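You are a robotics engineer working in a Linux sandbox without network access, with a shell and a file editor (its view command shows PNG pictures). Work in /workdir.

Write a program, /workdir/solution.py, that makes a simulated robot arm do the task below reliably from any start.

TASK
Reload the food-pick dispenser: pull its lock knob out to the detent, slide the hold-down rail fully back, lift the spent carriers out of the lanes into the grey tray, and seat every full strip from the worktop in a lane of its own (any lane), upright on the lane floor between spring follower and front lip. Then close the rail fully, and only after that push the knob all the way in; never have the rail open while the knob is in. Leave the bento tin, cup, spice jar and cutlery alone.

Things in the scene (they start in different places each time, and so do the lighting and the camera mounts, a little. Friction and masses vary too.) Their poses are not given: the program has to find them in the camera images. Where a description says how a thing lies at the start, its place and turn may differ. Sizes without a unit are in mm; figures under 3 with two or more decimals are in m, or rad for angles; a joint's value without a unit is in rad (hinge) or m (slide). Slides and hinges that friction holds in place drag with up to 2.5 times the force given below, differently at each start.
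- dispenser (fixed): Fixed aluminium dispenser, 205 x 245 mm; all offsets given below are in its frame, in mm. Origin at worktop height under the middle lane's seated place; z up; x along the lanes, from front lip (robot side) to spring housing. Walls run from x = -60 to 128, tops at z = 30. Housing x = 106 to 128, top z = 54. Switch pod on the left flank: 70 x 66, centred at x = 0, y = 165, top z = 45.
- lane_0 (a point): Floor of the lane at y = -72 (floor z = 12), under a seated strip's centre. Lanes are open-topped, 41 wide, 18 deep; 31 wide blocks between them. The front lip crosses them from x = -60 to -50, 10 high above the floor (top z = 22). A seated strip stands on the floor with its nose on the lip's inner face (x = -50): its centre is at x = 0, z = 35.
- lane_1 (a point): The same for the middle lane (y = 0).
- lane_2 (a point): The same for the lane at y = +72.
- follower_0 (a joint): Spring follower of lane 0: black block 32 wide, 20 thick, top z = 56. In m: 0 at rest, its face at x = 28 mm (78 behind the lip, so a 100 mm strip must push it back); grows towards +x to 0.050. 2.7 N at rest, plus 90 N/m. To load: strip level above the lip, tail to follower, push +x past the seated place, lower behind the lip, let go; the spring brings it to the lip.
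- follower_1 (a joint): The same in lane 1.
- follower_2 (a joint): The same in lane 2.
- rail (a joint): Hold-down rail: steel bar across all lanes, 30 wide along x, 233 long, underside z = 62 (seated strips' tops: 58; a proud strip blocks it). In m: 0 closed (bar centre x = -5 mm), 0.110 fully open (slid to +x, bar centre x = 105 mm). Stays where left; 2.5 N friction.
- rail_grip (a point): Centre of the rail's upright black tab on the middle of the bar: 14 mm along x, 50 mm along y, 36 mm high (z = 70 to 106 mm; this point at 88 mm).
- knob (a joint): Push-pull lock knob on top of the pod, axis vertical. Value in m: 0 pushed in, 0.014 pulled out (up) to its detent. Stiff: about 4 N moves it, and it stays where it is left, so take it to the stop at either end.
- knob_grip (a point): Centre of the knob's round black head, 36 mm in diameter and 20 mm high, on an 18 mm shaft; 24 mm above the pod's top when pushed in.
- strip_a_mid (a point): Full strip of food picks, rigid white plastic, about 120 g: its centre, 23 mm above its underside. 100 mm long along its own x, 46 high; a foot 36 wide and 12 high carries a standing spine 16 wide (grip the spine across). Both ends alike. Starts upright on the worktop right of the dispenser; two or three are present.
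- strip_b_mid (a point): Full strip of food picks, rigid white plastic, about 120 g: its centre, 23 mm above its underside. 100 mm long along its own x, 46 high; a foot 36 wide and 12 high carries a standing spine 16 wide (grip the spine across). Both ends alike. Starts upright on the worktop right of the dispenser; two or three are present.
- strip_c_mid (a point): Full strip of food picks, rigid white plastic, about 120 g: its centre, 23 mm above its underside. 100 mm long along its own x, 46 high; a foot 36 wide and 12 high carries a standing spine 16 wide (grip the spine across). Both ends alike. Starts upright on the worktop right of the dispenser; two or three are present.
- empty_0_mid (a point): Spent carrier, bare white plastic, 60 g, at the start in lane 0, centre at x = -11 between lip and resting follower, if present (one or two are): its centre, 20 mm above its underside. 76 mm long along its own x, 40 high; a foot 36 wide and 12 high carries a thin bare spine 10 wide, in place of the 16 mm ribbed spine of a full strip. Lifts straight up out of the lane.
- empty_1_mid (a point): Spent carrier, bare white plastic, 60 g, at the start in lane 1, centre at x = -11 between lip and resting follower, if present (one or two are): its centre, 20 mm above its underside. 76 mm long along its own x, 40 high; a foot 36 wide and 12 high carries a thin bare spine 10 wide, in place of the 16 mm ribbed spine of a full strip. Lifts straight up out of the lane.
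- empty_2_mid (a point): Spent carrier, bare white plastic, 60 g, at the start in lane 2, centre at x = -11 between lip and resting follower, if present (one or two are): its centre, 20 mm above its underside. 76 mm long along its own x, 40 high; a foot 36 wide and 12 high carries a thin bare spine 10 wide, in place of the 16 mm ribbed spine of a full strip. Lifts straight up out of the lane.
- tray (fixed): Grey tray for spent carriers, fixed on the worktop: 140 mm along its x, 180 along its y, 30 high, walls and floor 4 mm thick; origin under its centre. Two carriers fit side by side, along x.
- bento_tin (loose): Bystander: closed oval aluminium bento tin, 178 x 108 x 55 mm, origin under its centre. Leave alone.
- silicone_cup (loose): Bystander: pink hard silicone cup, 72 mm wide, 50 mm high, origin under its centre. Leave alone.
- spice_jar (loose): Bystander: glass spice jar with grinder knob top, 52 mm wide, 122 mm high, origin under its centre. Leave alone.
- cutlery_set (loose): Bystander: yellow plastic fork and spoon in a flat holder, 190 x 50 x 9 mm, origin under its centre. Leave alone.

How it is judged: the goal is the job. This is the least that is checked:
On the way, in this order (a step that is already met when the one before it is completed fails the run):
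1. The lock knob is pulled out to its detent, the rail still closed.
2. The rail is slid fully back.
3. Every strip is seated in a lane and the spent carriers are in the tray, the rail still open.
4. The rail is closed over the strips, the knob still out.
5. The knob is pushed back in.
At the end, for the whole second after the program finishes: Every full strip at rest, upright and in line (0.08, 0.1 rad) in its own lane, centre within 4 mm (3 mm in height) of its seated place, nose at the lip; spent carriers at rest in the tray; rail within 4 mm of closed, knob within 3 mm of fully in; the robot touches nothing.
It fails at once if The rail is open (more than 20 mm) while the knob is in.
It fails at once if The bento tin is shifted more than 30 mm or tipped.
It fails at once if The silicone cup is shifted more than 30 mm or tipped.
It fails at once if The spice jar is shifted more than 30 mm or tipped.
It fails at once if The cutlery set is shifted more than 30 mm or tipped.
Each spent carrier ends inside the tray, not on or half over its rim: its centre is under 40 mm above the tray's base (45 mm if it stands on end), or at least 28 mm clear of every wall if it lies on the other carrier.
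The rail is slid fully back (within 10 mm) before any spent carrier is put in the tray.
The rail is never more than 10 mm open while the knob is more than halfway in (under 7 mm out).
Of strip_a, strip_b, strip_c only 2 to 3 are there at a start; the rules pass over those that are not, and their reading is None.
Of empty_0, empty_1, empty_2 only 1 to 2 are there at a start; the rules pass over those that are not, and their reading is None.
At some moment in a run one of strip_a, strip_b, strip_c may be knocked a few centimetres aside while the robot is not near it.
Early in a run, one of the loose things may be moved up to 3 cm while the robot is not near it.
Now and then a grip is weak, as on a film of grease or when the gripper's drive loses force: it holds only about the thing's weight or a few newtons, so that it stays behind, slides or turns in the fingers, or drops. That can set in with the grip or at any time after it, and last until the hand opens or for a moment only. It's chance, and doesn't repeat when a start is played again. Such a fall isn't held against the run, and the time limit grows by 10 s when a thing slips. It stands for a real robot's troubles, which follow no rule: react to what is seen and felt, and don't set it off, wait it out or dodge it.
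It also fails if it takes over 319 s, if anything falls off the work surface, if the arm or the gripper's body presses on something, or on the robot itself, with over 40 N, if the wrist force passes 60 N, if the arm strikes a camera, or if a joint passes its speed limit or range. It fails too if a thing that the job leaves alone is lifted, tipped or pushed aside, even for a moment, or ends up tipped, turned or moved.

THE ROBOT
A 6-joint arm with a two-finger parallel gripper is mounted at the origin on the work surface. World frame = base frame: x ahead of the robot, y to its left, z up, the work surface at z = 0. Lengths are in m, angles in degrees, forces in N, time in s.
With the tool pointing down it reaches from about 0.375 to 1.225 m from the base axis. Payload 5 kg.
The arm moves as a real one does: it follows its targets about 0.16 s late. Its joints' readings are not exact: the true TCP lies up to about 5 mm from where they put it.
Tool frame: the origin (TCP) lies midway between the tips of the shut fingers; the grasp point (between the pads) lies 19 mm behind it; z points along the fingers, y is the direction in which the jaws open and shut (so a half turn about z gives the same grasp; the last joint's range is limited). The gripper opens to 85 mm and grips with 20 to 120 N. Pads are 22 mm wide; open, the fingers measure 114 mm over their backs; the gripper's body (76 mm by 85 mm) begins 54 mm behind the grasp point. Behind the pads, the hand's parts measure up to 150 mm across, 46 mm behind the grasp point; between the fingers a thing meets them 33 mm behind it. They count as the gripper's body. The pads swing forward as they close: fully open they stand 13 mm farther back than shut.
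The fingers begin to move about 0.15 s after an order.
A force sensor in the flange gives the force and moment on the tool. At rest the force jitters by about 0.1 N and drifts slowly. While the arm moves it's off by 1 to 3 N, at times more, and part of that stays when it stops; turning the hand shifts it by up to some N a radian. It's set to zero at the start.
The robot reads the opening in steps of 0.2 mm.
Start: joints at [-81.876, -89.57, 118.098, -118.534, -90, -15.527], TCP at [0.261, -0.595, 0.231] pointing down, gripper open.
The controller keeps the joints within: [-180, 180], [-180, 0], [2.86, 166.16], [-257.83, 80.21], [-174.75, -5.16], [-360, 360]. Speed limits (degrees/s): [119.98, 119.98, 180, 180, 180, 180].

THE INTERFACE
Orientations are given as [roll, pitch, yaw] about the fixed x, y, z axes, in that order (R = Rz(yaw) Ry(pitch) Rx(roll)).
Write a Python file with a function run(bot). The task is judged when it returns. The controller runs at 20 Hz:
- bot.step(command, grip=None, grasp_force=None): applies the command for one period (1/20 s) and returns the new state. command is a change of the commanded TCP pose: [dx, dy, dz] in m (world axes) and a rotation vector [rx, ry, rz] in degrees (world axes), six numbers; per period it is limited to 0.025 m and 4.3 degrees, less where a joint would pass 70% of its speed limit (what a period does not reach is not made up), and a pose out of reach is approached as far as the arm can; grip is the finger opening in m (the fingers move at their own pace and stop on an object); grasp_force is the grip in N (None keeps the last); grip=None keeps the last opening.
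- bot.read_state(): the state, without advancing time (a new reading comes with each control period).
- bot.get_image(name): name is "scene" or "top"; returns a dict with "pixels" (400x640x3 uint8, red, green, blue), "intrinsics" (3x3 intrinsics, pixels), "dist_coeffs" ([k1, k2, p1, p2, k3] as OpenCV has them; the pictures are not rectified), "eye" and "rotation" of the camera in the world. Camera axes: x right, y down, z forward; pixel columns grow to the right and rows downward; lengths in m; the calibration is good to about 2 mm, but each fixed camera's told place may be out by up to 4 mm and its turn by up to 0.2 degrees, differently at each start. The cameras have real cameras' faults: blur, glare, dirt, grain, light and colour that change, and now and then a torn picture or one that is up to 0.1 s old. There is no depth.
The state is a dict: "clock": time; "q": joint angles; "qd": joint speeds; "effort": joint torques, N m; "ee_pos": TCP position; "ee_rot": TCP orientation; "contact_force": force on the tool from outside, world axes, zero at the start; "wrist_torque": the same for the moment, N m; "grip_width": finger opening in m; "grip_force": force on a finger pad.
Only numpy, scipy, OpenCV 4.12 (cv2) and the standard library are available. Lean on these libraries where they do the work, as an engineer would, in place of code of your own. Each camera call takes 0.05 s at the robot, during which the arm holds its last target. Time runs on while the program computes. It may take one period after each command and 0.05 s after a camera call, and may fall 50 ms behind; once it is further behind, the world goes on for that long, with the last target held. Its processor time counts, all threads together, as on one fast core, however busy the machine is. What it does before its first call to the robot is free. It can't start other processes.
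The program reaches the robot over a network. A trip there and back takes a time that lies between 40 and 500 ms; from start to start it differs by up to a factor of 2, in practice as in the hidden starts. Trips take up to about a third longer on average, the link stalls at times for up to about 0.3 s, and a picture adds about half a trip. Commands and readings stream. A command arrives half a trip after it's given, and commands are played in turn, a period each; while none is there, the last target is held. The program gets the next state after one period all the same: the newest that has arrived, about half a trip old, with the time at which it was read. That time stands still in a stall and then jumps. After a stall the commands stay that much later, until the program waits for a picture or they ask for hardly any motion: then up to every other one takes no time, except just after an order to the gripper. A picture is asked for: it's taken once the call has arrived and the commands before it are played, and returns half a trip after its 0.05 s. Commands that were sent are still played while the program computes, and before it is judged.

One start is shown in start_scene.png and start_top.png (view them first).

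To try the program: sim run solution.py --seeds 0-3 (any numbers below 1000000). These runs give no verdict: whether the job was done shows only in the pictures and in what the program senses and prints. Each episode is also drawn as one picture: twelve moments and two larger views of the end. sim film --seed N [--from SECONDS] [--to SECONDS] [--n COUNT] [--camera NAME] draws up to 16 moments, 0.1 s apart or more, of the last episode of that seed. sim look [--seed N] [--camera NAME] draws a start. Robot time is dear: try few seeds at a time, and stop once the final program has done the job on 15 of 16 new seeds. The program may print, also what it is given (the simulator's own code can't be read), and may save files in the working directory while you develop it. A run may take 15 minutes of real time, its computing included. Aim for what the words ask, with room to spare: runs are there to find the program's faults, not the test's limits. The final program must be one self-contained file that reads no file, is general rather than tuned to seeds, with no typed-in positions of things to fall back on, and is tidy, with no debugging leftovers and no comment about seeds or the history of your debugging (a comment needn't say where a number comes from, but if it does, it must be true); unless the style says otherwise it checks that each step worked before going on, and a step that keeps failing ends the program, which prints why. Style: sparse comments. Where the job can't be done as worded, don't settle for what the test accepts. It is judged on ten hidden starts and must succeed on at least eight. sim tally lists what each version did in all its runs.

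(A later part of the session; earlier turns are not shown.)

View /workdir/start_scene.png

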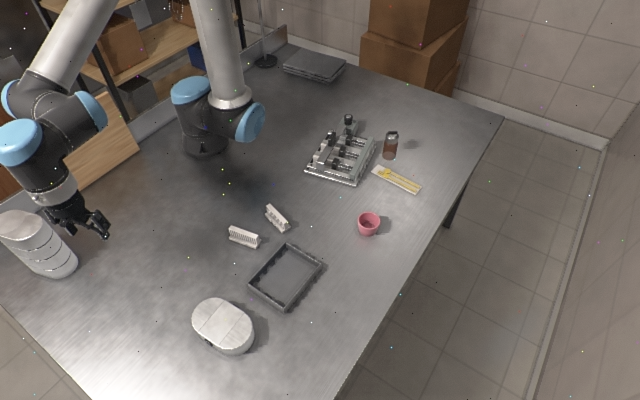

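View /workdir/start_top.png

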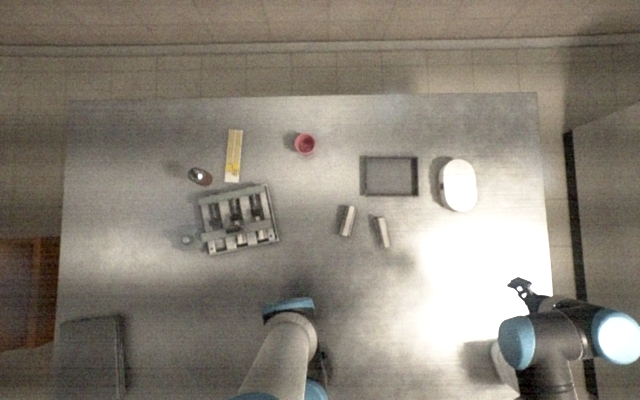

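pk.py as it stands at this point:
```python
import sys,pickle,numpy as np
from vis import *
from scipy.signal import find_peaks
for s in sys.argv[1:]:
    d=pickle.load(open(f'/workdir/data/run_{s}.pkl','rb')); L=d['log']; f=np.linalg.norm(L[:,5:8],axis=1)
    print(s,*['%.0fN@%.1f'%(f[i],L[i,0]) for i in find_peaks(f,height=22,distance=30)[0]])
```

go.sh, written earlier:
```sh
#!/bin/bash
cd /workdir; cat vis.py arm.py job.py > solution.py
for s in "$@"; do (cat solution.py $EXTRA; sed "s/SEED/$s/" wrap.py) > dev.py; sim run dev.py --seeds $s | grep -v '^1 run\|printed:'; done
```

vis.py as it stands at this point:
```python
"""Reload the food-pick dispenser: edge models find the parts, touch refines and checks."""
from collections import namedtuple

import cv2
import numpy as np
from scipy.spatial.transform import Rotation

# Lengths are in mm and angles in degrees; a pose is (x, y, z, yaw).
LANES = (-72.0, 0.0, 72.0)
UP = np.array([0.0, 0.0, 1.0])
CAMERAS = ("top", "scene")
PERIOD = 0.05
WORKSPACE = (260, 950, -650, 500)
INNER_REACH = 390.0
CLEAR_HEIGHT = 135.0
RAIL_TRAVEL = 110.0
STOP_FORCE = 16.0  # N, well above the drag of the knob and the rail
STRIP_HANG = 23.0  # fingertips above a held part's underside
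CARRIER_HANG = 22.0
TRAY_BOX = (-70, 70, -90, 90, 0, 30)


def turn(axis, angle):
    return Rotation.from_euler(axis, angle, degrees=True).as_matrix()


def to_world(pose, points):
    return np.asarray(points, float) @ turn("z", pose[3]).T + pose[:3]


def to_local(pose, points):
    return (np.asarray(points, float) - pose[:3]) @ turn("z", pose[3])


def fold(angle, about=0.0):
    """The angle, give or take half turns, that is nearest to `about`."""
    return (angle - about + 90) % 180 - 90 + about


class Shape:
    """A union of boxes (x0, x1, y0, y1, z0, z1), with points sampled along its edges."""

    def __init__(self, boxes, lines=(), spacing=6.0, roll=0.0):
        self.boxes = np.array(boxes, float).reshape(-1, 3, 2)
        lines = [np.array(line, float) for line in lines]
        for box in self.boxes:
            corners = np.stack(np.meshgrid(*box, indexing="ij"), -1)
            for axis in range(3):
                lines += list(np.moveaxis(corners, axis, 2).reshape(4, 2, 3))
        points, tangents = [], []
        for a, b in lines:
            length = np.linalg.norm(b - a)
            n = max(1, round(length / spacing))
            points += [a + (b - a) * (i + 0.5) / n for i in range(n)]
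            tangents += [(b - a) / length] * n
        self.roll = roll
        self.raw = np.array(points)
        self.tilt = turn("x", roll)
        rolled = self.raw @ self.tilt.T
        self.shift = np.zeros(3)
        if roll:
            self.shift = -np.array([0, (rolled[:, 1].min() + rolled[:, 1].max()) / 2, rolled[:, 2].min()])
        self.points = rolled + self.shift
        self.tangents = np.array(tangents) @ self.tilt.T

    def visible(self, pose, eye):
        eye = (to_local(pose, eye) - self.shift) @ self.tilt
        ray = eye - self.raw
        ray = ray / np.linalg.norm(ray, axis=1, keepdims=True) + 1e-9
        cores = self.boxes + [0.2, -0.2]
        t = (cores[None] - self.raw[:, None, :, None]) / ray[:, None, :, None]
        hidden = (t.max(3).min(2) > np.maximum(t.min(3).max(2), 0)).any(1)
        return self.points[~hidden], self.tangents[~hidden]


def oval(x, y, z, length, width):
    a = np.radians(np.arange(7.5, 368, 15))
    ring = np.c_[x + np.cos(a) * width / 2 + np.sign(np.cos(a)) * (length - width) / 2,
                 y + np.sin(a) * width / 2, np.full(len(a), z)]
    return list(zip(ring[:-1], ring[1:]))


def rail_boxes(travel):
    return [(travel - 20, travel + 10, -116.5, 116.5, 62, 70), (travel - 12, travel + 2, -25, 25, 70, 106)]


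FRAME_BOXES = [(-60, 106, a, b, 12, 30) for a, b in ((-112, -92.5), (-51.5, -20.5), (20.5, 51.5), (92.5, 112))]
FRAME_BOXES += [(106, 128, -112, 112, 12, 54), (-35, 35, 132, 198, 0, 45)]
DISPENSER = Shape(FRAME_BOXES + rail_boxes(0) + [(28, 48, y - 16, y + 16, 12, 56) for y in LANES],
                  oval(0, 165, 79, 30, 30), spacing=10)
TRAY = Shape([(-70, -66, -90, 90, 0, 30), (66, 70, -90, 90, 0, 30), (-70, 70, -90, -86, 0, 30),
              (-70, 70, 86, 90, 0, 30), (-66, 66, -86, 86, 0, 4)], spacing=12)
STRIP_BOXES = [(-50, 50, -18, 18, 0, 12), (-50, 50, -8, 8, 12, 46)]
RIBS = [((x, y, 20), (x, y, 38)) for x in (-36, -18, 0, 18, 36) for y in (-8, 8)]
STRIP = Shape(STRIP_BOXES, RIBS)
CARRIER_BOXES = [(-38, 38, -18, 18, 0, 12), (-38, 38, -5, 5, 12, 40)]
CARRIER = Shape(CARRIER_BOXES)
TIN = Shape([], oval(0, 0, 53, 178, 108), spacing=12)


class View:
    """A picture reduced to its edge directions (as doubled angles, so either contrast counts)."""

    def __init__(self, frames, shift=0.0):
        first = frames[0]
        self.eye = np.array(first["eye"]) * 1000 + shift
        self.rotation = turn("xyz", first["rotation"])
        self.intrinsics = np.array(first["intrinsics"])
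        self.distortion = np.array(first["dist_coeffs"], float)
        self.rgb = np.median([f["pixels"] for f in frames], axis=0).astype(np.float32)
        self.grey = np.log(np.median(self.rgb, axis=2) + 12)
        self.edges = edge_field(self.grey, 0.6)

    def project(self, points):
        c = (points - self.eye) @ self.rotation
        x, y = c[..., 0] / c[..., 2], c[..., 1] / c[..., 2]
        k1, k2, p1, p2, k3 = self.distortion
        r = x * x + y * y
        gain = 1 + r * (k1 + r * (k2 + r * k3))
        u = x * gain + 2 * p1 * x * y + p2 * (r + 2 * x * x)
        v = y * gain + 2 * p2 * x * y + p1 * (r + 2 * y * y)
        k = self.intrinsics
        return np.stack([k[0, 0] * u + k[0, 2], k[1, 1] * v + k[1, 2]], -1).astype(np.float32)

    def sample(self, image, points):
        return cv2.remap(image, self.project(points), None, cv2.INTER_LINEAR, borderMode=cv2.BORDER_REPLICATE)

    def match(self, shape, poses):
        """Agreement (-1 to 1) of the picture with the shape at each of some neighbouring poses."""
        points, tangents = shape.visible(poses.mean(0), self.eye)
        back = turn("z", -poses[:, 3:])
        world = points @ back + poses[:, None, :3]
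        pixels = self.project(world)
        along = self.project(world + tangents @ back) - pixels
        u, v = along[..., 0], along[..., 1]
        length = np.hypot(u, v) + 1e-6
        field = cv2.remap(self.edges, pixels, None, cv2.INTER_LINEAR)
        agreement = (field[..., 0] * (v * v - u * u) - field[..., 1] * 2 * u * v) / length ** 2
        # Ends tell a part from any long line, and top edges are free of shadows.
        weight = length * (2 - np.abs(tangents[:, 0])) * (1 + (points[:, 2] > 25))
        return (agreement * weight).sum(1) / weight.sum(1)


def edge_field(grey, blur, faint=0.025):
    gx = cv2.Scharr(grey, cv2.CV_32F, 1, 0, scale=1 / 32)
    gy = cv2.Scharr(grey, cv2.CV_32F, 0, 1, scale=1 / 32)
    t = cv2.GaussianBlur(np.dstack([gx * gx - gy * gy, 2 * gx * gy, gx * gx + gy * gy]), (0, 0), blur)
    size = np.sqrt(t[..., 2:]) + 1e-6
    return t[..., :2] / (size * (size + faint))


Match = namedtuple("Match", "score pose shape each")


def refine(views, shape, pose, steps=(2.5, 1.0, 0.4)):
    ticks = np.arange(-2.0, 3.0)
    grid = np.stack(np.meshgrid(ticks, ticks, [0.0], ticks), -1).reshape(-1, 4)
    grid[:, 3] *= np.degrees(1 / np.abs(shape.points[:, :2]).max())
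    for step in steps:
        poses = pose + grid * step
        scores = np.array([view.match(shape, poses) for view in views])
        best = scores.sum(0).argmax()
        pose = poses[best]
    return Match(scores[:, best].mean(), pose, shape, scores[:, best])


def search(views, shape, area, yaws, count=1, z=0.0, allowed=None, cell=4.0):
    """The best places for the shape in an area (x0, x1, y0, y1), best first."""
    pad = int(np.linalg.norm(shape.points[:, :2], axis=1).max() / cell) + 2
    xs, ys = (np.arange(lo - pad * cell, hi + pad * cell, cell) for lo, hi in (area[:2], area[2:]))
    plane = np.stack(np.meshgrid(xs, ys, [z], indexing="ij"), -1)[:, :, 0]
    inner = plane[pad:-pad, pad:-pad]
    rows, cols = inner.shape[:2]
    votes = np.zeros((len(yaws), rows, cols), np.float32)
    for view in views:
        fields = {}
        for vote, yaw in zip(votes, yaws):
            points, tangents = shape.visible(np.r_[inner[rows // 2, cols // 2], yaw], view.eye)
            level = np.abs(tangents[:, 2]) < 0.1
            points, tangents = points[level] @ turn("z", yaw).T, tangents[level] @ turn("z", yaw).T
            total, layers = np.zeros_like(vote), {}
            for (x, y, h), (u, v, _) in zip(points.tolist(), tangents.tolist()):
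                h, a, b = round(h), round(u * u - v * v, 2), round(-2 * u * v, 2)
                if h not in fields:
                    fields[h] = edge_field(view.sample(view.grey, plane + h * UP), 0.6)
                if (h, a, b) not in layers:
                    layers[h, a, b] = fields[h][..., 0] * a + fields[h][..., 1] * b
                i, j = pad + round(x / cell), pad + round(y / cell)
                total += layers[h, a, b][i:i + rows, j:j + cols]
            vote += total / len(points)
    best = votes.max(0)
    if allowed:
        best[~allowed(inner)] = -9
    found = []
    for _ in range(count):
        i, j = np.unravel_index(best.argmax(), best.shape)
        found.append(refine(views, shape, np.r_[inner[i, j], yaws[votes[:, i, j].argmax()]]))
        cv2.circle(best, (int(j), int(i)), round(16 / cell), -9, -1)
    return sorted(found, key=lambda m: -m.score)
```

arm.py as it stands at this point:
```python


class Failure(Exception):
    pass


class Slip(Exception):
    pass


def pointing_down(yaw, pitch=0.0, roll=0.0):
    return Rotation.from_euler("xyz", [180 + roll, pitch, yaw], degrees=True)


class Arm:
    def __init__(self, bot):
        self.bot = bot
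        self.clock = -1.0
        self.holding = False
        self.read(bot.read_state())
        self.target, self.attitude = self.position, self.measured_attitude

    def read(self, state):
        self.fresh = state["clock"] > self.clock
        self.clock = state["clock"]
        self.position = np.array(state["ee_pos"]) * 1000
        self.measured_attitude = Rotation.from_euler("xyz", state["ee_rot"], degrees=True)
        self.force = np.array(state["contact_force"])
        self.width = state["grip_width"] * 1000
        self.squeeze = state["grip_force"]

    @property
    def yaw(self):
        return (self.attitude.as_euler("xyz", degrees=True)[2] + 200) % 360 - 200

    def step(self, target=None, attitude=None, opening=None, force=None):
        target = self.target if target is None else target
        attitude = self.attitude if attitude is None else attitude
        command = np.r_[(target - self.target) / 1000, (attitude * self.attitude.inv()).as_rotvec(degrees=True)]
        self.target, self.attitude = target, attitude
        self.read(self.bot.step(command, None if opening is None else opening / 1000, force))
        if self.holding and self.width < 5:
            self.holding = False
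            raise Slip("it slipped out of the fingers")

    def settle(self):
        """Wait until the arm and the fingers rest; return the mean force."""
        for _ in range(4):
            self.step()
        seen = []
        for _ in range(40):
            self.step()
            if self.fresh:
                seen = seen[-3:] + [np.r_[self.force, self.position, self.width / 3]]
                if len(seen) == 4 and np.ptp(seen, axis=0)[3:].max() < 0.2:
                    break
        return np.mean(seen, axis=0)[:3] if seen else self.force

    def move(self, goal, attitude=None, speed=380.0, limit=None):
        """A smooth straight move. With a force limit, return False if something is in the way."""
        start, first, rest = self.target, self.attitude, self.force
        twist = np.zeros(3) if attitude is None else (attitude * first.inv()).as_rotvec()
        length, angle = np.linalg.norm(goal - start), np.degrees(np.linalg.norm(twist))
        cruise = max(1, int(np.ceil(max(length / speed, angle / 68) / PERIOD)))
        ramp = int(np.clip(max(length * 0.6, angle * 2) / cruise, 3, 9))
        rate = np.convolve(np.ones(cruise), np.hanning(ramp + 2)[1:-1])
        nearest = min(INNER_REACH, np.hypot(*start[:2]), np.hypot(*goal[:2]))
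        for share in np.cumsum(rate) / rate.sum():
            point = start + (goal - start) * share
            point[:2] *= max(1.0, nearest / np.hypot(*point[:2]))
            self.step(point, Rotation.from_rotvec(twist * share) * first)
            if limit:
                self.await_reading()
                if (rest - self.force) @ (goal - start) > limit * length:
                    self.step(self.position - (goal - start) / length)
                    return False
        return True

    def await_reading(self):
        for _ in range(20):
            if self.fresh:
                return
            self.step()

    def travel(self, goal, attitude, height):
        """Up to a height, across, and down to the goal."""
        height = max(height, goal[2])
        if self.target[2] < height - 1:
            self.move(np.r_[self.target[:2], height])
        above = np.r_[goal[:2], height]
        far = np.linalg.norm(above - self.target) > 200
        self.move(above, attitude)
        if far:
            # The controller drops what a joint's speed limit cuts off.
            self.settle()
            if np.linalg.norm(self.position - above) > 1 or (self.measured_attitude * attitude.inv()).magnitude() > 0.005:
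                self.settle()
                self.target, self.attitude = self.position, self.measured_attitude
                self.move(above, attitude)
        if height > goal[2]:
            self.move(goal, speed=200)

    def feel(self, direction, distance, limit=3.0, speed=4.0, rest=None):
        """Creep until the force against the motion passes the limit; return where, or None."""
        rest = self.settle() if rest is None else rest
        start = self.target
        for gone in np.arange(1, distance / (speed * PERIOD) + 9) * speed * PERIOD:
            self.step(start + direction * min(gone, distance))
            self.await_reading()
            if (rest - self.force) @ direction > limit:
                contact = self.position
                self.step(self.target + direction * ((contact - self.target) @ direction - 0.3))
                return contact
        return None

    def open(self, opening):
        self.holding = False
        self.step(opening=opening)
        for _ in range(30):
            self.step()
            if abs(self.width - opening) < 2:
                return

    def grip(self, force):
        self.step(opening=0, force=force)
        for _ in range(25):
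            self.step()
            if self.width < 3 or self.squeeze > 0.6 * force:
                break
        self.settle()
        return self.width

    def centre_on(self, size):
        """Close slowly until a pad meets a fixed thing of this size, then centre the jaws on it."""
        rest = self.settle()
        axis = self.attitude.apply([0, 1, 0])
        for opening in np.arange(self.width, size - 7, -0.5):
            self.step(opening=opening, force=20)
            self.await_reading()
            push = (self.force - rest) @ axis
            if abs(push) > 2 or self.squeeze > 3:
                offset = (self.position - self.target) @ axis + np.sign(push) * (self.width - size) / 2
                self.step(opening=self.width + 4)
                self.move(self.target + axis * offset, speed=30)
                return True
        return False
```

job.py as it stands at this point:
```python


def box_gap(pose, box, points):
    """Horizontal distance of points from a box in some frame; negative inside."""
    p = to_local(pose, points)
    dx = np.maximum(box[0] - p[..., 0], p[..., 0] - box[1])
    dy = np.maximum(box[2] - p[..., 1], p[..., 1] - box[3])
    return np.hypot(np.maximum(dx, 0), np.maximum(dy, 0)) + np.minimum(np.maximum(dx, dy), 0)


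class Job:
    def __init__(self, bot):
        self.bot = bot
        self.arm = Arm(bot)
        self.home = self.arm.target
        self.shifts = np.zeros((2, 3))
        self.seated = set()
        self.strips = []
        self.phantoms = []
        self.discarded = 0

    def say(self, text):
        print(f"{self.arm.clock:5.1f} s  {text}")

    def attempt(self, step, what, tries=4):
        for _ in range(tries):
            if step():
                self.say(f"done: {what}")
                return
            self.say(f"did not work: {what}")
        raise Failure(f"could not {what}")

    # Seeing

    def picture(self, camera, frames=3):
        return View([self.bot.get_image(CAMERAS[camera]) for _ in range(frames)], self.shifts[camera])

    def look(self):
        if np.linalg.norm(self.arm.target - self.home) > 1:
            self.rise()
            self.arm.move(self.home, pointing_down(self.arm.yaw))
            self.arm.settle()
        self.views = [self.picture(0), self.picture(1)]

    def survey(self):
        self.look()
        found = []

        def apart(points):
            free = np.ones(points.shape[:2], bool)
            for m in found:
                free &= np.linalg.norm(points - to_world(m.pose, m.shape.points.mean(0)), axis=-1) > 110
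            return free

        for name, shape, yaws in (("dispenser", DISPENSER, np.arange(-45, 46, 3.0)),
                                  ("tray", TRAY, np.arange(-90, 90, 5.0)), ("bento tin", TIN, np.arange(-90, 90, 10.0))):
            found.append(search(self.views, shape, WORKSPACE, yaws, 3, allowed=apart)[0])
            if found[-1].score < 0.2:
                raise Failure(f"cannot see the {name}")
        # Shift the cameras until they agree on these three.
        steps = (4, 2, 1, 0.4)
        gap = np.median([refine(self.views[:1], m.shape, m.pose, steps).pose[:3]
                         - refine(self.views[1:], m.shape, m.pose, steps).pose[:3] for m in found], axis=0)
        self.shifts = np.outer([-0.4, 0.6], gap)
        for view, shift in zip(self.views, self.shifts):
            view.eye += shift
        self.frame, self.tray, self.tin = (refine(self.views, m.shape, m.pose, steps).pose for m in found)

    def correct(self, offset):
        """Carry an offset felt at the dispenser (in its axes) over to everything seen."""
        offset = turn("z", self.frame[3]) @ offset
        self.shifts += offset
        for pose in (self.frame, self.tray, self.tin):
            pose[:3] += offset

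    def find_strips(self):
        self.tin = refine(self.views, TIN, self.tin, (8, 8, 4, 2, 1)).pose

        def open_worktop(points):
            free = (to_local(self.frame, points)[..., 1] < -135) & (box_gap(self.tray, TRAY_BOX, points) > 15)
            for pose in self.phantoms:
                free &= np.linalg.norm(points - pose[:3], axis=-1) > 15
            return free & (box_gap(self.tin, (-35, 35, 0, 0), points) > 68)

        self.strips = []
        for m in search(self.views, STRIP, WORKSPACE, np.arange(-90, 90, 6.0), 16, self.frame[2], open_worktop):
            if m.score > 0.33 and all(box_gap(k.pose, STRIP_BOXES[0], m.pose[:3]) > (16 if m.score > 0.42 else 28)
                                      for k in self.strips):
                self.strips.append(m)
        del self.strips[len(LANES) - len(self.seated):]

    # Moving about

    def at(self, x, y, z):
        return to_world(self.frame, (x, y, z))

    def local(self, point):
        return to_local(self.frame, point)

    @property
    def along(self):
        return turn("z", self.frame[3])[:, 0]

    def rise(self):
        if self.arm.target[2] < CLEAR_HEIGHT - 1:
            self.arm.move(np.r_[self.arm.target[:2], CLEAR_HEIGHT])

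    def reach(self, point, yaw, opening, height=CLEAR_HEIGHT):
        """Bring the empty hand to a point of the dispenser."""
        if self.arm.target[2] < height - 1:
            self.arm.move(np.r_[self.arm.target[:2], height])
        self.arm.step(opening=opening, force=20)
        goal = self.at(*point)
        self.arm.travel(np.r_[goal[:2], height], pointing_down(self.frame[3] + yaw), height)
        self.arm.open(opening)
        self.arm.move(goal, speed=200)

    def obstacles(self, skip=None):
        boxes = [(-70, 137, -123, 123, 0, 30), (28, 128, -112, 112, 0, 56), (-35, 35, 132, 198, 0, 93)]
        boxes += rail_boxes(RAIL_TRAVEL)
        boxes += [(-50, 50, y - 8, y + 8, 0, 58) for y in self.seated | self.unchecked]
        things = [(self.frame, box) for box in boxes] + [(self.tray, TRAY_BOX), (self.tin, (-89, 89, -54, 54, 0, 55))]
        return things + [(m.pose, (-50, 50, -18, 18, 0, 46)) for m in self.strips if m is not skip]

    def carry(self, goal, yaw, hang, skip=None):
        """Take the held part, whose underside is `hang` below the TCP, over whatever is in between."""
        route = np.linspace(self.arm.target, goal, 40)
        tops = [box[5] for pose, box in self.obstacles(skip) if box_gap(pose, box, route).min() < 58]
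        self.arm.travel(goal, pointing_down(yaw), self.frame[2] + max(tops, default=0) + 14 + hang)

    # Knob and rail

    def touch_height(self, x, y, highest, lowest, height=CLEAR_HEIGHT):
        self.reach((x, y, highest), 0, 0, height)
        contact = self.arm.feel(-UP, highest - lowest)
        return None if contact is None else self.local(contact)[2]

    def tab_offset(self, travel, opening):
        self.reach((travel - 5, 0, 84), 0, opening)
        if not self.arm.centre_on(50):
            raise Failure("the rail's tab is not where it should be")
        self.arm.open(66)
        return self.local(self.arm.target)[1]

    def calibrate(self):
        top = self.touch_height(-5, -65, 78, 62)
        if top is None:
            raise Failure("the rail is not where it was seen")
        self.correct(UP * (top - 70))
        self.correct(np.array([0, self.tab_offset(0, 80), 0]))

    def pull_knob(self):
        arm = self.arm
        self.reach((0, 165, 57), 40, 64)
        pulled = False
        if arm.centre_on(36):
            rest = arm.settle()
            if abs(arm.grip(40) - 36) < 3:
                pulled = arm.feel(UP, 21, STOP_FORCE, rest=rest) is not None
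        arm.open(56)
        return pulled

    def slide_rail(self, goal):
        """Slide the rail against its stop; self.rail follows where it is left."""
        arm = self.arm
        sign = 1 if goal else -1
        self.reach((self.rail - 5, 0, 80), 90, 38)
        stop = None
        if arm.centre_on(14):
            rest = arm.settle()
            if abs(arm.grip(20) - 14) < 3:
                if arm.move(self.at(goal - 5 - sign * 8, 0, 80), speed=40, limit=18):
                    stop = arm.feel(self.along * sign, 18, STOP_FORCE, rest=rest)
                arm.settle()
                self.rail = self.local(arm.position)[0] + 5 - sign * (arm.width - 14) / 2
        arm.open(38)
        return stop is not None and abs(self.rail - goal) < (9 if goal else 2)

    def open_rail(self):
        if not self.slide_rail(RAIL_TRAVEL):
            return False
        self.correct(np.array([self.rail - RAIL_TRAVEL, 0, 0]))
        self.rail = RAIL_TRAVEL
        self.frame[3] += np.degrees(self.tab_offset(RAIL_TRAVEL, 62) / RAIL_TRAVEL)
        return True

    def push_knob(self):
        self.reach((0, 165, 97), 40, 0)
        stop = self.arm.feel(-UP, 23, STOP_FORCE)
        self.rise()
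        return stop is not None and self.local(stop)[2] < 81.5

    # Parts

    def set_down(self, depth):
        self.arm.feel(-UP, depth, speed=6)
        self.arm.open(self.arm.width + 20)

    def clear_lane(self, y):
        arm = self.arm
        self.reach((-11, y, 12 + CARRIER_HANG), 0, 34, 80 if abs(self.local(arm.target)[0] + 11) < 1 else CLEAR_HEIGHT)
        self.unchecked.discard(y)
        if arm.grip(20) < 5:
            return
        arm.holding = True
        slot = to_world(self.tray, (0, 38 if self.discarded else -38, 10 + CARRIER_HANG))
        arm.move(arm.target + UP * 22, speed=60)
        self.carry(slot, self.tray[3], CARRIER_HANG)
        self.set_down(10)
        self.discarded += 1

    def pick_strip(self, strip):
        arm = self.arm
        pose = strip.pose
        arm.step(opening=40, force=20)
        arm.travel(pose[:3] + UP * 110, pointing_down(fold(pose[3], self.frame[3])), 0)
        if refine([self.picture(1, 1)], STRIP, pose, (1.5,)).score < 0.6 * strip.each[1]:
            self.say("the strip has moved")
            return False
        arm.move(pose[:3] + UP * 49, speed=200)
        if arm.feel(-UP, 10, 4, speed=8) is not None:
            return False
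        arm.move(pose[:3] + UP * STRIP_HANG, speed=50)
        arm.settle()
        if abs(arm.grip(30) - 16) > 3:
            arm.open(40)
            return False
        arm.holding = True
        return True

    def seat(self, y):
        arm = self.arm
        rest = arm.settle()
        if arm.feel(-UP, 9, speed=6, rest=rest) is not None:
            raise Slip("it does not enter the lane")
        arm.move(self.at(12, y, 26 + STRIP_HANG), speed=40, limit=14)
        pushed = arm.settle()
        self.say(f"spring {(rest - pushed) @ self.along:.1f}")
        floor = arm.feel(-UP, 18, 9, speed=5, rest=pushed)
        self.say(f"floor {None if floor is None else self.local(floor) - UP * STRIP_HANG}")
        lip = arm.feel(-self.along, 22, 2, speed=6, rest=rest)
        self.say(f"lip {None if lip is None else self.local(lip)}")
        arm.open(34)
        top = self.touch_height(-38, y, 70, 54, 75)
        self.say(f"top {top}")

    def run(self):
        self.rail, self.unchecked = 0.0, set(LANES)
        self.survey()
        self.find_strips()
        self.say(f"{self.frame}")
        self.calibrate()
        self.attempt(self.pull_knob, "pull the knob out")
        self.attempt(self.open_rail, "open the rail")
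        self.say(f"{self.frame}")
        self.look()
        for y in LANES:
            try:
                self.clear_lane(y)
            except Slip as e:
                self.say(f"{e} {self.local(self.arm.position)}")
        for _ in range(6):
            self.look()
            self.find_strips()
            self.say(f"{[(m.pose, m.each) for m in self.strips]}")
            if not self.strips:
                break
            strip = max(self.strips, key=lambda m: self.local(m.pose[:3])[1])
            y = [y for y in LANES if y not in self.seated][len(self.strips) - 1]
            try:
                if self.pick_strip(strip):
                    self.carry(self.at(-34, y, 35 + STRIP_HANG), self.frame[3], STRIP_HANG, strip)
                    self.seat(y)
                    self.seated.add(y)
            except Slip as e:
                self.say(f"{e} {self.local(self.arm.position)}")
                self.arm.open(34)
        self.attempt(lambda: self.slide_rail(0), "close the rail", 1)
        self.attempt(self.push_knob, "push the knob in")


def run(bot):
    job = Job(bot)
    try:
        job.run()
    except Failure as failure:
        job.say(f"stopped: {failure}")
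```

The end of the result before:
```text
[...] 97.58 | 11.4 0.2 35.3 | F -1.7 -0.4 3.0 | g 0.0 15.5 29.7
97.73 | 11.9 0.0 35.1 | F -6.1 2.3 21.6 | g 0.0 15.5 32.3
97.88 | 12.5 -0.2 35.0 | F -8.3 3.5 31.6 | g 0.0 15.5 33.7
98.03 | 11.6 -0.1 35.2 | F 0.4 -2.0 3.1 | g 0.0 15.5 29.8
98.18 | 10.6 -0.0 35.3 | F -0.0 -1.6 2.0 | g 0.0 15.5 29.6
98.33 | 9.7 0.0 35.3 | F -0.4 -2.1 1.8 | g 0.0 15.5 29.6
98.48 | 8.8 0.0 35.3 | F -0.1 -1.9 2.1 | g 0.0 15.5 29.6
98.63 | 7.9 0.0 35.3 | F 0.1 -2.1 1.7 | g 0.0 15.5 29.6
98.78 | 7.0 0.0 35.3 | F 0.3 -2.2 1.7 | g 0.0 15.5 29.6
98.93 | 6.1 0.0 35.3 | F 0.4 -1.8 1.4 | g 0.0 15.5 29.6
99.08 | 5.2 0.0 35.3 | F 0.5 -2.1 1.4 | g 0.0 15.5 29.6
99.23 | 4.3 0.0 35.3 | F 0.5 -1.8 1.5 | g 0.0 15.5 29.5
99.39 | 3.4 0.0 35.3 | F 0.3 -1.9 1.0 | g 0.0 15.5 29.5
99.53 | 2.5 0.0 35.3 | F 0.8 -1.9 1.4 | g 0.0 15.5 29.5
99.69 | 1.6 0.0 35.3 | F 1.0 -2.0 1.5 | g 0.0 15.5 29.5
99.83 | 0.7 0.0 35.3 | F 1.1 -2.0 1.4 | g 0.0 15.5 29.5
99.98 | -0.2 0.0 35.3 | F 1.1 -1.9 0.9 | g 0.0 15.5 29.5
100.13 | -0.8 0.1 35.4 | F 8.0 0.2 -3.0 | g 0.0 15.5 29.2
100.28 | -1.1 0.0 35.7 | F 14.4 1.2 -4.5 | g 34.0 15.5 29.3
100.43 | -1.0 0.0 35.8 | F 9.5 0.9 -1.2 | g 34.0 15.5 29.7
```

```bash
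cd /workdir; python3 - <<'E'
import re
s=open('vis.py').read()
def rep(a,b):
    global s
    assert a in s,a
    s=s.replace(a,b)
rep("a pose is (x, y, z, yaw).","a pose is (x, y, z, yaw, pitch, roll).")
rep('@ turn("z", pose[3]).T','@ turn("ZYX", pose[3:]).T'); rep('@ turn("z", pose[3])','@ turn("ZYX", pose[3:])')
rep(", spacing=6.0, roll=0.0",", spacing=6.0")
s=s[:s.index("        self.roll = roll")]+'''        self.points, self.tangents = np.array(points), np.array(tangents)

    def visible(self, pose, eye):
        ray = to_local(pose, eye) - self.points
'''+s[s.index("        ray = ray / np"):]
rep("self.raw","self.points")
rep('back = turn("z", -poses[:, 3:])','back = turn("ZYX", poses[:, 3:]).transpose(0, 2, 1)')
rep("[0.0], ticks), -1).reshape(-1, 4)","0, ticks, 0, 0), -1).reshape(-1, 6)")
rep("allowed=None, cell","allowed=None, roll=0.0, cell")
rep('''cols // 2], yaw], view.eye)
            level = np.abs(tangents[:, 2]) < 0.1
            points, tangents = points[level] @ turn("z", yaw).T, tangents[level] @ turn("z", yaw).T
''','''cols // 2], yaw, 0, roll], view.eye)
            points, tangents = np.array([points, tangents]) @ turn("ZYX", [yaw, 0, roll]).T
            level = np.abs(tangents[:, 2]) < 0.5
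            points, tangents = points[level], tangents[level]
''')
rep("yaws[votes[:, i, j].argmax()]]","yaws[votes[:, i, j].argmax()], 0, roll]")
rep('''STOP_FORCE = 16.0  # N, well above the drag of the knob and the rail
STRIP_HANG = 23.0  # fingertips above a held part's underside
CARRIER_HANG = 22.0
''','''KNOB_STOP, RAIL_STOP = 13.5, 10.5  # N, above the most they can drag
BITE = 22.0  # how far the fingertips reach below a part's top
''')
rep("from collections import namedtuple\n","import copy\nfrom collections import namedtuple\n")
rep('''    def match(self, shape''','''    def changes_since(self, earlier):
        """This view with only the edges in places that have changed."""
        change = cv2.GaussianBlur(self.grey - earlier.grey, (0, 0), 0.7)
        coded = np.clip(change * 150 + 128, 0, 255).astype(np.uint8)
        change = np.abs(change - (cv2.medianBlur(coded, 41).astype(np.float32) - 128) / 150)
        noise = 3 * np.median(change) + 0.02
        view = copy.copy(self)
        view.edges = self.edges * cv2.dilate(np.clip((change - noise) / 0.06, 0, 1), np.ones((3, 3)))[..., None]
        return view

    def match(self, shape''')
s+='''

def tumble(views, shape, pose):
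    """Refine all six coordinates of a pose."""
    random = np.random.default_rng(0)
    for spread in (4, 4, 3, 3, 2, 2, 1.5, 1, 0.6):
        poses = np.vstack([pose, pose + random.normal(size=(200, 6)) * spread * [1, 1, 1, 1, 1.2, 2.5]])
        scores = np.array([view.match(shape, poses) for view in views])
        best = scores.sum(0).argmax()
        pose = poses[best]
    return Match(scores[:, best].mean(), pose, shape, scores[:, best])


def search_fallen(views, shape, area, floor, allowed):
    """Candidates, best first, for a part that may lie any way up and on top of other things."""
    found = []
    for roll, z in ((0, 0), (0, 15), (0, 30), (108, 21), (108, 36), (108, 51), (50, 18), (50, 40)):
        yaws = np.arange(0, 360 if roll else 180, 10.0)
        found += [tumble(views, shape, m.pose) for m in search(views, shape, area, yaws, 3, floor + z, allowed, roll)]
    return sorted(found, key=lambda m: -m.score)


def middle(match):
    return to_world(match.pose, (0, 0, 20))
'''
open('vis.py','w').write(s)

s=open('arm.py').read()
s=s[:s.index("    def feel(")]+'''    def feel(self, direction, distance, limit=3.0, speed=5.0, slow_from=np.inf, rest=None, relief=0.3):
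        """Creep until the force against the motion passes the limit; return where, or None."""
        rest = self.settle() if rest is None else rest
        start, gone, overdue = self.target, 0.0, 0
        while overdue < 8:
            resistance = (rest - self.force) @ direction
            if resistance > limit:
                contact = self.position
                relieved = self.target + direction * ((contact - self.target) @ direction - relief)
                self.step(relieved - direction * 0.6)  # brakes the lagging arm
                self.step(relieved)
                return contact
            gone += PERIOD * (1.8 if slow_from < gone < slow_from + 5 else speed)
            overdue += gone > distance
            self.step(start + direction * min(gone, distance))
            self.await_reading()
        return None

'''+s[s.index("    def open("):]
rep("self.width < 5:\n            self.holding","self.width < 6:\n            self.holding")
open('arm.py','w').write(s)

s=open('job.py').read()
rep("self.discarded = 0\n","self.discarded = []\n        self.unchecked = set(LANES)\n        self.rail = 0.0\n")
s=s[:s.index("    def obstacles(")]+'''    def obstacles(self):
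        boxes = FRAME_BOXES + rail_boxes(RAIL_TRAVEL) + [(-70, 137, -123, 123, 0, 12), (-60, -50, -112, 112, 0, 22),
                                                         (-18, 18, 147, 183, 0, 93)]
        boxes += [(28, 106, y - 16, y + 16, 0, 56) for y in LANES]
        boxes += [(-50, 50, y - 8, y + 8, 0, 58) for y in self.seated | self.unchecked]
        things = [(self.frame, box) for box in boxes] + [(self.tray, box.ravel()) for box in TRAY.boxes]
        things += [(self.tin, (-x, x, -y, y, 0, 55)) for x, y in ((89, 22), (76, 42), (56, 54))]
        return things + [(m.pose, box) for m in self.strips for box in STRIP_BOXES]

    def ground(self, points, margin):
        """Height of the tallest thing within a margin of any of the points."""
        tops = [box[5] for pose, box in self.obstacles() if box_gap(pose, box, points).min() < margin]
        return self.frame[2] + max(tops, default=0)

    def carry(self, goal, yaw, hold):
        """Take the held part over whatever is in between, until its underside's centre is at the goal."""
        arm = self.arm
        goal = goal + turn("z", yaw) @ hold
        height = self.ground(np.linspace(arm.target, goal, 40), 58 + abs(hold[0])) + 18 + hold[2]
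        if not arm.move(arm.target + UP * 12, speed=40, limit=20):
            raise Slip("it is jammed")
        arm.travel(goal, pointing_down(yaw), max(height, arm.target[2]))

    # Knob and rail

    def tab_offset(self, travel, opening):
        self.reach((travel - 5, 0, 84), 0, opening, 118)
        if not self.arm.centre_on(50):
            raise Failure("the rail's tab is not where it should be")
        self.arm.open(66)
        return self.local(self.arm.target)[1]

    def calibrate(self):
        self.reach((-5, -65, 78), 0, 0)
        top = self.arm.feel(-UP, 16, speed=3.5)
        if top is None:
            raise Failure("the rail is not where it was seen")
        self.correct(UP * (self.local(top)[2] - 70))
        self.correct(np.array([0, self.tab_offset(0, 80), 0]))

    def pull_knob(self):
        arm = self.arm
        self.reach((0, 165, 57), 40, 64)
        pulled = False
        if arm.centre_on(36):
            rest = arm.settle()
            if abs(arm.grip(40) - 35) < 4:
                pulled = arm.feel(UP, 19, KNOB_STOP, 3, 12.5, rest, relief=0) is not None
        arm.open(56)
        return pulled

    def slide_rail(self, goal):
        """Slide the rail against its stop; self.rail follows where it is left."""
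        arm = self.arm
        sign = 1 if goal else -1
        self.reach((self.rail - 5, 0, 80), 90, 38)
        stop = None
        if arm.centre_on(14):
            rest = arm.settle()
            if abs(arm.grip(20) - 14) < 3:
                if goal and self.rail == 0:
                    self.correct(np.array([self.local(arm.position)[0] + 5, 0, 0]))
                if arm.move(self.at(goal - 5 - sign * 4, 0, 80), speed=35, limit=15):
                    stop = arm.feel(self.along * sign, 12, RAIL_STOP, 2, rest=rest, relief=0)
                arm.settle()
                self.rail = self.local(arm.position)[0] + 5 - sign * (arm.width - 14) / 2
        arm.open(38)
        return stop is not None and abs(self.rail - goal) < (4 if goal else 2)

    def open_rail(self):
        if not self.slide_rail(RAIL_TRAVEL):
            return False
        self.correct(np.array([self.rail - RAIL_TRAVEL, 0, 0]))
        self.rail = RAIL_TRAVEL
        self.frame[3] += np.degrees(self.tab_offset(RAIL_TRAVEL, 62) / RAIL_TRAVEL)
        return True

    def push_knob(self):
        self.reach((0, 165, 97), 40, 0)
        stop = self.arm.feel(-UP, 23, KNOB_STOP, slow_from=16)
        self.rise()
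        return stop is not None and self.local(stop)[2] < 81

    # Loose parts

    def plan_grasp(self, part):
        """Where to put the TCP, the yaw, the opening, and whether the fingers have room to spare."""
        yaw = fold(part.pose[3], self.frame[3])
        flat = np.r_[middle(part)[:2], 0, yaw, 0, 0]
        section = part.shape.points * [0, 1, 1]
        outline = to_local(flat, to_world(part.pose, section))
        top, bottom = outline[:, 2].max(), outline[:, 2].min()
        held = outline[section[:, 2] > 20] if upright(part) else outline
        across, span = (held[:, 1].max() + held[:, 1].min()) / 2, np.ptp(held[:, 1])
        wanted = top - BITE if upright(part) else bottom + 6
        plans = []
        for slack in (24, 14):
            for shift in (0, -10, 10, -20, 20):
                half = (span + slack) / 2
                pads = [(shift + x, across + side * y, 0) for x in (-11, 0, 11) for side in (-1, 1)
                        for y in np.linspace(span / 2, half + 14, 6)]
                knuckles = [(shift + x, across + y, 0) for x in (-18, 0, 18) for y in np.linspace(-1, 1, 15) * (half + 40)]
                lowest = max(self.ground(to_world(flat, pads), 3), self.ground(to_world(flat, knuckles), 3) - 40) + 3
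                cost = max(lowest - wanted, 0) + abs(shift) / 5 + (24 - slack) / 8
                plans.append((cost, to_world(flat, (shift, across, max(wanted, lowest))), span + slack))
        cost, point, opening = min(plans, key=lambda plan: plan[0])
        return Grasp(point, yaw, opening, top, bottom, cost == 0)

    def pick(self, part, fallen=False):
        """Grip a part; return the TCP's offset from its underside's centre, or None."""
        arm = self.arm
        grasp = self.plan_grasp(part)
        arm.step(opening=grasp.opening, force=20)
        arm.travel(np.r_[grasp.point[:2], CLEAR_HEIGHT], pointing_down(grasp.yaw), 0)
        if not fallen and refine([self.picture(1, 1)], STRIP, part.pose, (1.5,)).score < 0.55 * part.each[1]:
            if not any(np.linalg.norm(pose[:3] - part.pose[:3]) < 5 for pose in self.doubted):
                self.doubted.append(part.pose)
                self.say("the strip seems to have moved")
                return None
        arm.move(np.r_[grasp.point[:2], max(grasp.top + (12 if fallen else 4), grasp.point[2])], speed=200)
        depth = 9 if grasp.roomy and not fallen else arm.target[2] - grasp.point[2]
        contact = arm.feel(-UP, depth, speed=6, relief=4)
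        if contact is None:
            arm.move(grasp.point, speed=50)
        elif contact[2] > grasp.top - 10:
            self.say("a finger came down on something")
            return None
        spine = np.ptp(part.shape.boxes[1, 1])
        if fallen and upright(part):
            arm.centre_on(spine)
        arm.settle()
        width = arm.grip(30 if part.shape is STRIP and not fallen else 20)
        if width < 6 or (not fallen and abs(width - spine) > 3):
            self.say(f"the fingers closed to {width:.0f} mm")
            if width < 6:
                self.phantoms.append(part.pose)
            arm.open(grasp.opening)
            return None
        arm.holding = True
        return np.array([(arm.target - middle(part)) @ turn("z", grasp.yaw)[:, 0], 0, arm.target[2] - grasp.bottom])

    def set_down(self, place, yaw, hold, margin=16):
        self.carry(place + UP * margin, yaw, hold)
        self.arm.feel(-UP, margin + 15, speed=6)
        self.arm.open(min(self.arm.width + 20, 85))

    def find_fallen(self, shape, before, near=None):
        """Look for a part among what has changed since the views `before`."""
        area = WORKSPACE if near is None else np.repeat(near[:2], 2) + [-190, 190, -190, 190]
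        known = [middle(m) for m in self.strips] + [self.at(0, y, 32) for y in self.seated] + self.discarded

        def unexplained(points):
            return np.all([np.linalg.norm((points - p)[..., :2], axis=-1) > 25 for p in known + [self.home]], axis=0)

        for _ in range(2):
            self.look()
            views = [now.changes_since(then) for now, then in zip(self.views, before)]
            for m in search_fallen(views, shape, area, self.frame[2], unexplained):
                if m.score > 0.18 and unexplained(middle(m)):
                    self.say(f"found it at {self.local(middle(m)).round()} {m.pose[3:].round()} {m.each}")
                    return m
        raise Failure("cannot find a part that went astray")

    def in_tray(self, part):
        inside = box_gap(self.tray, TRAY_BOX, to_world(part.pose, part.shape.points)).max() < 1
        return inside and middle(part)[2] - self.tray[2] < 31

    def discard(self, hold):
        slots = to_world(self.tray, [(0, -40, 4), (0, 40, 4)])
        room = [min((np.linalg.norm((slot - p)[:2]) for p in self.discarded), default=99) for slot in slots]
        slot = slots[np.argmax(room)]
        self.set_down(slot, self.tray[3], hold, 16 if max(room) > 70 else 48)
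        self.discarded.append(slot)

    def grip_carrier(self, y):
        x, _, z = self.local(self.arm.target)
        self.reach((-11, y, 34), 0, 34, 75 if abs(x + 11) < 1 and abs(z - 34) < 1 else CLEAR_HEIGHT)
        self.arm.settle()
        self.arm.holding = self.arm.grip(20) > 6
        return UP * 22 if self.arm.holding else None

    def clear_lane(self, y, before):
        hold = self.grip_carrier(y)
        self.unchecked.remove(y)
        if hold is None:
            return
        near = self.arm.position
        for _ in range(5):
            try:
                if hold is not None:
                    self.discard(hold)
                    return self.say("done: a spent carrier is in the tray")
            except Slip as slip:
                near = self.let_go(slip)
            part = self.find_fallen(CARRIER, before, near)
            if self.in_tray(part):
                self.discarded.append(middle(part))
                return self.say("the carrier fell into the tray")
            hold = self.pick(part, fallen=True)
        raise Failure("could not get a spent carrier into the tray")

    def let_go(self, slip):
        self.say(f"lost hold of a part: {slip}")
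        near = self.arm.position
        self.arm.open(max(34, self.arm.width + 12))
        return near

    def press_home(self, y, height=66):
        """Press on a strip in its lane, and tell from its height whether it is seated."""
        self.reach((0, y, height), 0, 0, height + 6)
        top = self.arm.feel(-UP, height - 54, 8, slow_from=height - 59)
        return top is not None and abs(self.local(top)[2] - 58) < 1.5

    def seat(self, y, hold):
        arm = self.arm
        self.carry(self.at(-33, y, 37), self.frame[3], hold)
        rest = arm.settle()
        arm.feel(-UP, 11.5, speed=6, rest=rest, relief=3)
        if not arm.move(arm.target + self.along * 44, speed=45, limit=13):
            raise Slip("it jams in the lane")
        floor = arm.feel(-UP, 20, 8, slow_from=12, rest=rest)
        spring = (rest - arm.settle()) @ self.along
        self.say(f"spring {spring:.1f} floor {None if floor is None else self.local(floor) - hold}")
        lip = arm.feel(-self.along, 22, 2.5, speed=6, rest=rest)
        self.say(f"lip {None if lip is None else self.local(lip) - hold}")
        if spring < 2 or lip is None:
            raise Slip("it did not go in behind the lip")
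        arm.open(34)
        if not self.press_home(y):
            raise Slip("it stands proud of the lane")

    def looks_seated(self, part, y):
        return np.abs(self.local(middle(part)) - (0, y, 32)).max() < 8 and upright(part)

    def recover_strip(self, before, near):
        """Bring a stray strip back to stand on the worktop, unless it has seated itself."""
        for _ in range(4):
            part = self.find_fallen(STRIP, before, near)
            near = middle(part)
            for y in set(LANES) - self.seated:
                if self.looks_seated(part, y):
                    self.reach((0, y, 100), 0, 0)
                    if self.press_home(y, 76):
                        return self.seated.add(y)
            if upright(part) and self.open_worktop(near) and near[2] - self.frame[2] < 26:
                return
            try:
                hold = self.pick(part, fallen=True)
                if hold is not None:
                    self.set_down(self.free_spot(), self.frame[3], hold, 22)
                    if upright(part):
                        return
                    near = self.arm.position
            except Slip as slip:
                near = self.let_go(slip)
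        raise Failure("could not stand a fallen strip up again")

    def free_spot(self):
        """The roomiest place on the stretch of worktop that the strips came from."""
        ticks = np.arange(-60, 61, 20)
        spots = (self.origins[:, None] + np.stack(np.meshgrid(ticks, ticks, 0), -1).reshape(-1, 3)).reshape(-1, 3)
        spots = spots[np.hypot(*spots.T[:2]) > INNER_REACH + 30]
        room = np.min([box_gap(pose, box, spots) for pose, box in self.obstacles()], axis=0)
        return np.r_[spots[room.argmax(), :2], self.frame[2]]

    def load_strips(self):
        for _ in range(9):
            earlier = self.views
            self.look()
            self.find_strips()
            self.say(f"{[(m.pose[:4], m.each) for m in self.strips]}")
            if not self.strips:
                if len(self.seated) >= self.expected:
                    return
                self.recover_strip(earlier, None)
                continue
            # Nearest strip to the farthest lane needed: nothing is carried over another strip.
            y = [y for y in LANES if y not in self.seated][len(self.strips) - 1]
            self.strips.sort(key=lambda m: self.local(m.pose[:3])[1])
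            hold = self.pick(self.strips.pop())
            if hold is None:
                continue
            try:
                self.seat(y, hold)
                self.seated.add(y)
                self.say("done: a strip is seated")
            except Slip as slip:
                self.recover_strip(self.views, self.let_go(slip))
            if len(self.seated) == len(LANES):
                return
        raise Failure("could not seat every strip")

    def run(self):
        self.survey()
        self.find_strips()
        if not self.strips:
            raise Failure("cannot see any full strip")
        self.origins = np.array([m.pose[:3] for m in self.strips])
        self.expected = max(2, sum(m.score > 0.4 for m in self.strips))
        self.calibrate()
        self.attempt(self.pull_knob, "pull the knob out")
        self.attempt(self.open_rail, "open the rail")
        self.look()
        before = self.views
        for y in LANES:
            self.clear_lane(y, before)
        if not self.discarded:
            raise Failure("found no spent carrier in the lanes")
        self.load_strips()
        self.attempt(lambda: self.slide_rail(0), "close the rail")
        self.attempt(self.push_knob, "push the knob in")


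'''+s[s.index("def run(bot)"):]
a=s.index("        def open_worktop"); b=s.index("        self.strips = []\n        for m")
s=s[:a-1]+s[b:]
rep("    def find_strips(self):",'''    def open_worktop(self, points):
        free = (self.local(points)[..., 1] < -135) & (box_gap(self.tray, TRAY_BOX, points) > 15)
        for pose in self.phantoms:
            free &= np.linalg.norm(points - pose[:3], axis=-1) > 15
        return free & (box_gap(self.tin, (-35, 35, 0, 0), points) > 68)

    def find_strips(self):''')
rep("self.frame[2], open_worktop","self.frame[2], self.open_worktop")
rep("self.phantoms = []\n","self.phantoms = []\n        self.doubted = []\n")
rep("class Job:",'''def upright(match):
    return turn("ZYX", match.pose[3:])[2, 2] > 0.7


Grasp = namedtuple("Grasp", "point yaw opening top bottom roomy")


class Job:''')
rep('''                near = self.let_go(slip)
            part = self.find_fallen(CARRIER, before, near)
''','''                near = self.let_go(slip)
            part = self.find_fallen(CARRIER, before, near, np.r_[self.at(-11, y, 12), self.frame[3:]])
''')
rep("before, near=None):\n        \"\"\"Look for a part among what has changed since the views `before`.","before, near, origin):\n        \"\"\"Look for a part among what has changed since the views `before`, when its pose was `origin`.")
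rep('''            self.look()
            views = [now''','''            self.look()
            if origin is not None:
                then, now = (refine(views, shape, origin, (1.5, 0.5)) for views in (before, self.views))
                self.say(f"origin {then.each} {now.each}")
                if now.score > 0.85 * then.score:
                    return now
            views = [now''')
rep("def recover_strip(self, before, near)","def recover_strip(self, before, near=None, origin=None)")
rep("STRIP, before, near)","STRIP, before, near, origin)")
rep("recover_strip(earlier, None)","recover_strip(earlier)")
rep("            hold = self.pick(self.strips.pop())","            strip = self.strips.pop()\n            hold = self.pick(strip)")
rep("self.let_go(slip))","self.let_go(slip), strip.pose)")
open('job.py','w').write(s)
E
time ./go.sh 11 22 18 7; python3 pk.py 11 22 18 7
```

```text
seed 11: ran (221.26 s, 2.67 s of it while the program computed)
  peaks (forces smoothed over 0.04 s; joint_speed as a share of its limit): {'wrist_N': 28.34, 'joint_speed': 0.57}
     29.3 s  done: pull the knob out
     47.1 s  done: open the rail
     65.6 s  done: a spent carrier is in the tray
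     72.0 s  lost hold of a part: it slipped out of the fingers
     76.3 s  origin [0.59 0.31] [0.61 0.29]
     99.9 s  done: a spent carrier is in the tray
    109.3 s  [(array([ 479.6 , -415.9 ,    0.13,   75.59]), array([0.41, 0.47])), (array([ 413.  , -104.5 ,    0.13,   -3.59]), array([0.4 , 0.48])), (array([ 456.  , -238.4 ,    0.13,   39.82]), array([0.39, 0.41]))]
    129.6 s  spring 4.6 floor [10.63 72.02 12.38]
    131.4 s  lip [ 2.32 72.03 12.65]
    136.1 s  done: a strip is seated
    140.2 s  [(array([ 479.6 , -415.9 ,    0.13,   75.59]), array([0.42, 0.47])), (array([ 456.  , -238.4 ,    0.13,   40.28]), array([0.41, 0.42]))]
    160.0 s  spring 4.4 floor [10.59  0.05 19.01]
    162.0 s  lip [ 2.07  0.02 19.3 ]
    166.9 s  done: a strip is seated
    170.8 s  [(array([ 479.4 , -416.1 ,    0.13,   75.14]), array([0.38, 0.48]))]
    191.2 s  spring 4.5 floor [ 10.6  -71.95  12.2 ]
    192.8 s  lip [  3.52 -71.95  12.42]
    197.3 s  done: a strip is seated
    211.8 s  done: close the rail
    219.8 s  done: push the knob in
seed 11 drawn, picture: /workdir/pics/film_28_11.png
seed 22: ran (178.98 s, 2.58 s of it while the program computed)
  peaks (forces smoothed over 0.04 s; joint_speed as a share of its limit): {'wrist_N': 26.48, 'joint_speed': 0.51}
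     29.5 s  done: pull the knob out
     47.5 s  done: open the rail
     66.1 s  done: a spent carrier is in the tray
     79.3 s  done: a spent carrier is in the tray
     88.8 s  [(array([ 564.4 , -408.1 ,    0.15,   75.14]), array([0.56, 0.57])), (array([491.5 , -83.5 ,   0.15, -68.68]), array([0.46, 0.54]))]
    109.5 s  spring 4.5 floor [10.47  0.07 12.23]
    111.8 s  lip [-0.65  0.03 12.52]
    116.5 s  done: a strip is seated
    120.4 s  [(array([ 564.4 , -408.1 ,    0.15,   75.14]), array([0.56, 0.57]))]
    141.4 s  spring 4.2 floor [ 10.58 -71.89  12.09]
    143.4 s  lip [  2.82 -71.93  12.37]
    148.3 s  done: a strip is seated
    152.0 s  []
    169.4 s  done: close the rail
    177.5 s  done: push the knob in
seed 22 drawn, picture: /workdir/pics/film_29_22.png
seed 18: ran (197.28 s, 2.72 s of it while the program computed)
  peaks (forces smoothed over 0.04 s; joint_speed as a share of its limit): {'wrist_N': 28.97, 'joint_speed': 0.57}
     28.9 s  done: pull the knob out
     46.8 s  done: open the rail
     64.5 s  done: a spent carrier is in the tray
     80.9 s  done: a spent carrier is in the tray
     84.1 s  [(array([ 502.1 , -374.4 ,    0.09,   72.69]), array([0.52, 0.51])), (array([ 499.1 , -118.4 ,    0.09,  -80.18]), array([0.48, 0.4 ])), (array([ 464.  , -216.5 ,    0.09,   71.31]), array([0.44, 0.41]))]
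    104.6 s  spring 4.9 floor [10.52 72.01 12.21]
    107.0 s  lip [-1.61 72.02 12.45]
    111.7 s  done: a strip is seated
    115.6 s  [(array([ 501.9 , -374.4 ,    0.09,   72.69]), array([0.52, 0.51])), (array([ 464.  , -216.5 ,    0.09,   71.31]), array([0.44, 0.41]))]
    136.0 s  spring 4.7 floor [10.62  0.05 12.26]
    138.0 s  lip [ 0.67  0.04 12.46]
    142.4 s  done: a strip is seated
    146.1 s  [(array([ 502.1 , -374.4 ,    0.09,   72.23]), array([0.52, 0.51]))]
    167.1 s  spring 4.1 floor [ 10.59 -71.93  12.14]
    169.0 s  lip [  1.63 -71.97  12.37]
    173.4 s  done: a strip is seated
    187.9 s  done: close the rail
    195.9 s  done: push the knob in
seed 18 drawn, picture: /workdir/pics/film_30_18.png
seed 7: ran (193.14 s, 2.63 s of it while the program computed)
  peaks (forces smoothed over 0.04 s; joint_speed as a share of its limit): {'wrist_N': 30.6, 'joint_speed': 0.48}
     30.0 s  done: pull the knob out
     48.0 s  done: open the rail
     70.0 s  done: a spent carrier is in the tray
     79.6 s  [(array([ 355.4 , -279.5 ,    0.15,  -30.69]), array([0.67, 0.64])), (array([ 469.5 , -460.5 ,    0.15,   65.54]), array([0.56, 0.67])), (array([ 541.4 , -245.8 ,    0.15,    8.06]), array([0.68, 0.47]))]
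    100.7 s  spring 4.5 floor [10.66 72.02 12.28]
    102.2 s  lip [ 4.37 72.03 12.58]
    106.8 s  done: a strip is seated
    111.0 s  [(array([ 355.4 , -279.5 ,    0.15,  -30.69]), array([0.67, 0.64])), (array([ 469.5 , -460.5 ,    0.15,   65.54]), array([0.56, 0.67]))]
    131.3 s  spring 4.7 floor [10.6   0.02 12.31]
    132.9 s  lip [ 3.68  0.02 12.55]
    137.5 s  done: a strip is seated
    141.5 s  [(array([ 469.5 , -460.5 ,    0.15,   65.54]), array([0.56, 0.67]))]
    162.3 s  spring 5.0 floor [ 10.56 -71.96  12.19]
    164.2 s  lip [  2.09 -71.95  12.49]
    168.9 s  done: a strip is seated
    183.4 s  done: close the rail
    191.7 s  done: push the knob in
seed 7 drawn, picture: /workdir/pics/film_31_7.png
11 23N@28.9 27N@40.9 30N@65.2 26N@99.5 25N@211.0
22 24N@15.8 25N@29.2 24N@41.3 25N@78.9 29N@168.6 24N@177.1
18 26N@15.1 24N@28.5 30N@40.9 27N@46.5 29N@187.1 22N@195.4
7 27N@16.1 24N@29.6 34N@41.8 28N@69.6 22N@169.0 23N@182.6 24N@191.2

real	8m32.850s
user	0m0.106s
sys	0m0.054s
```

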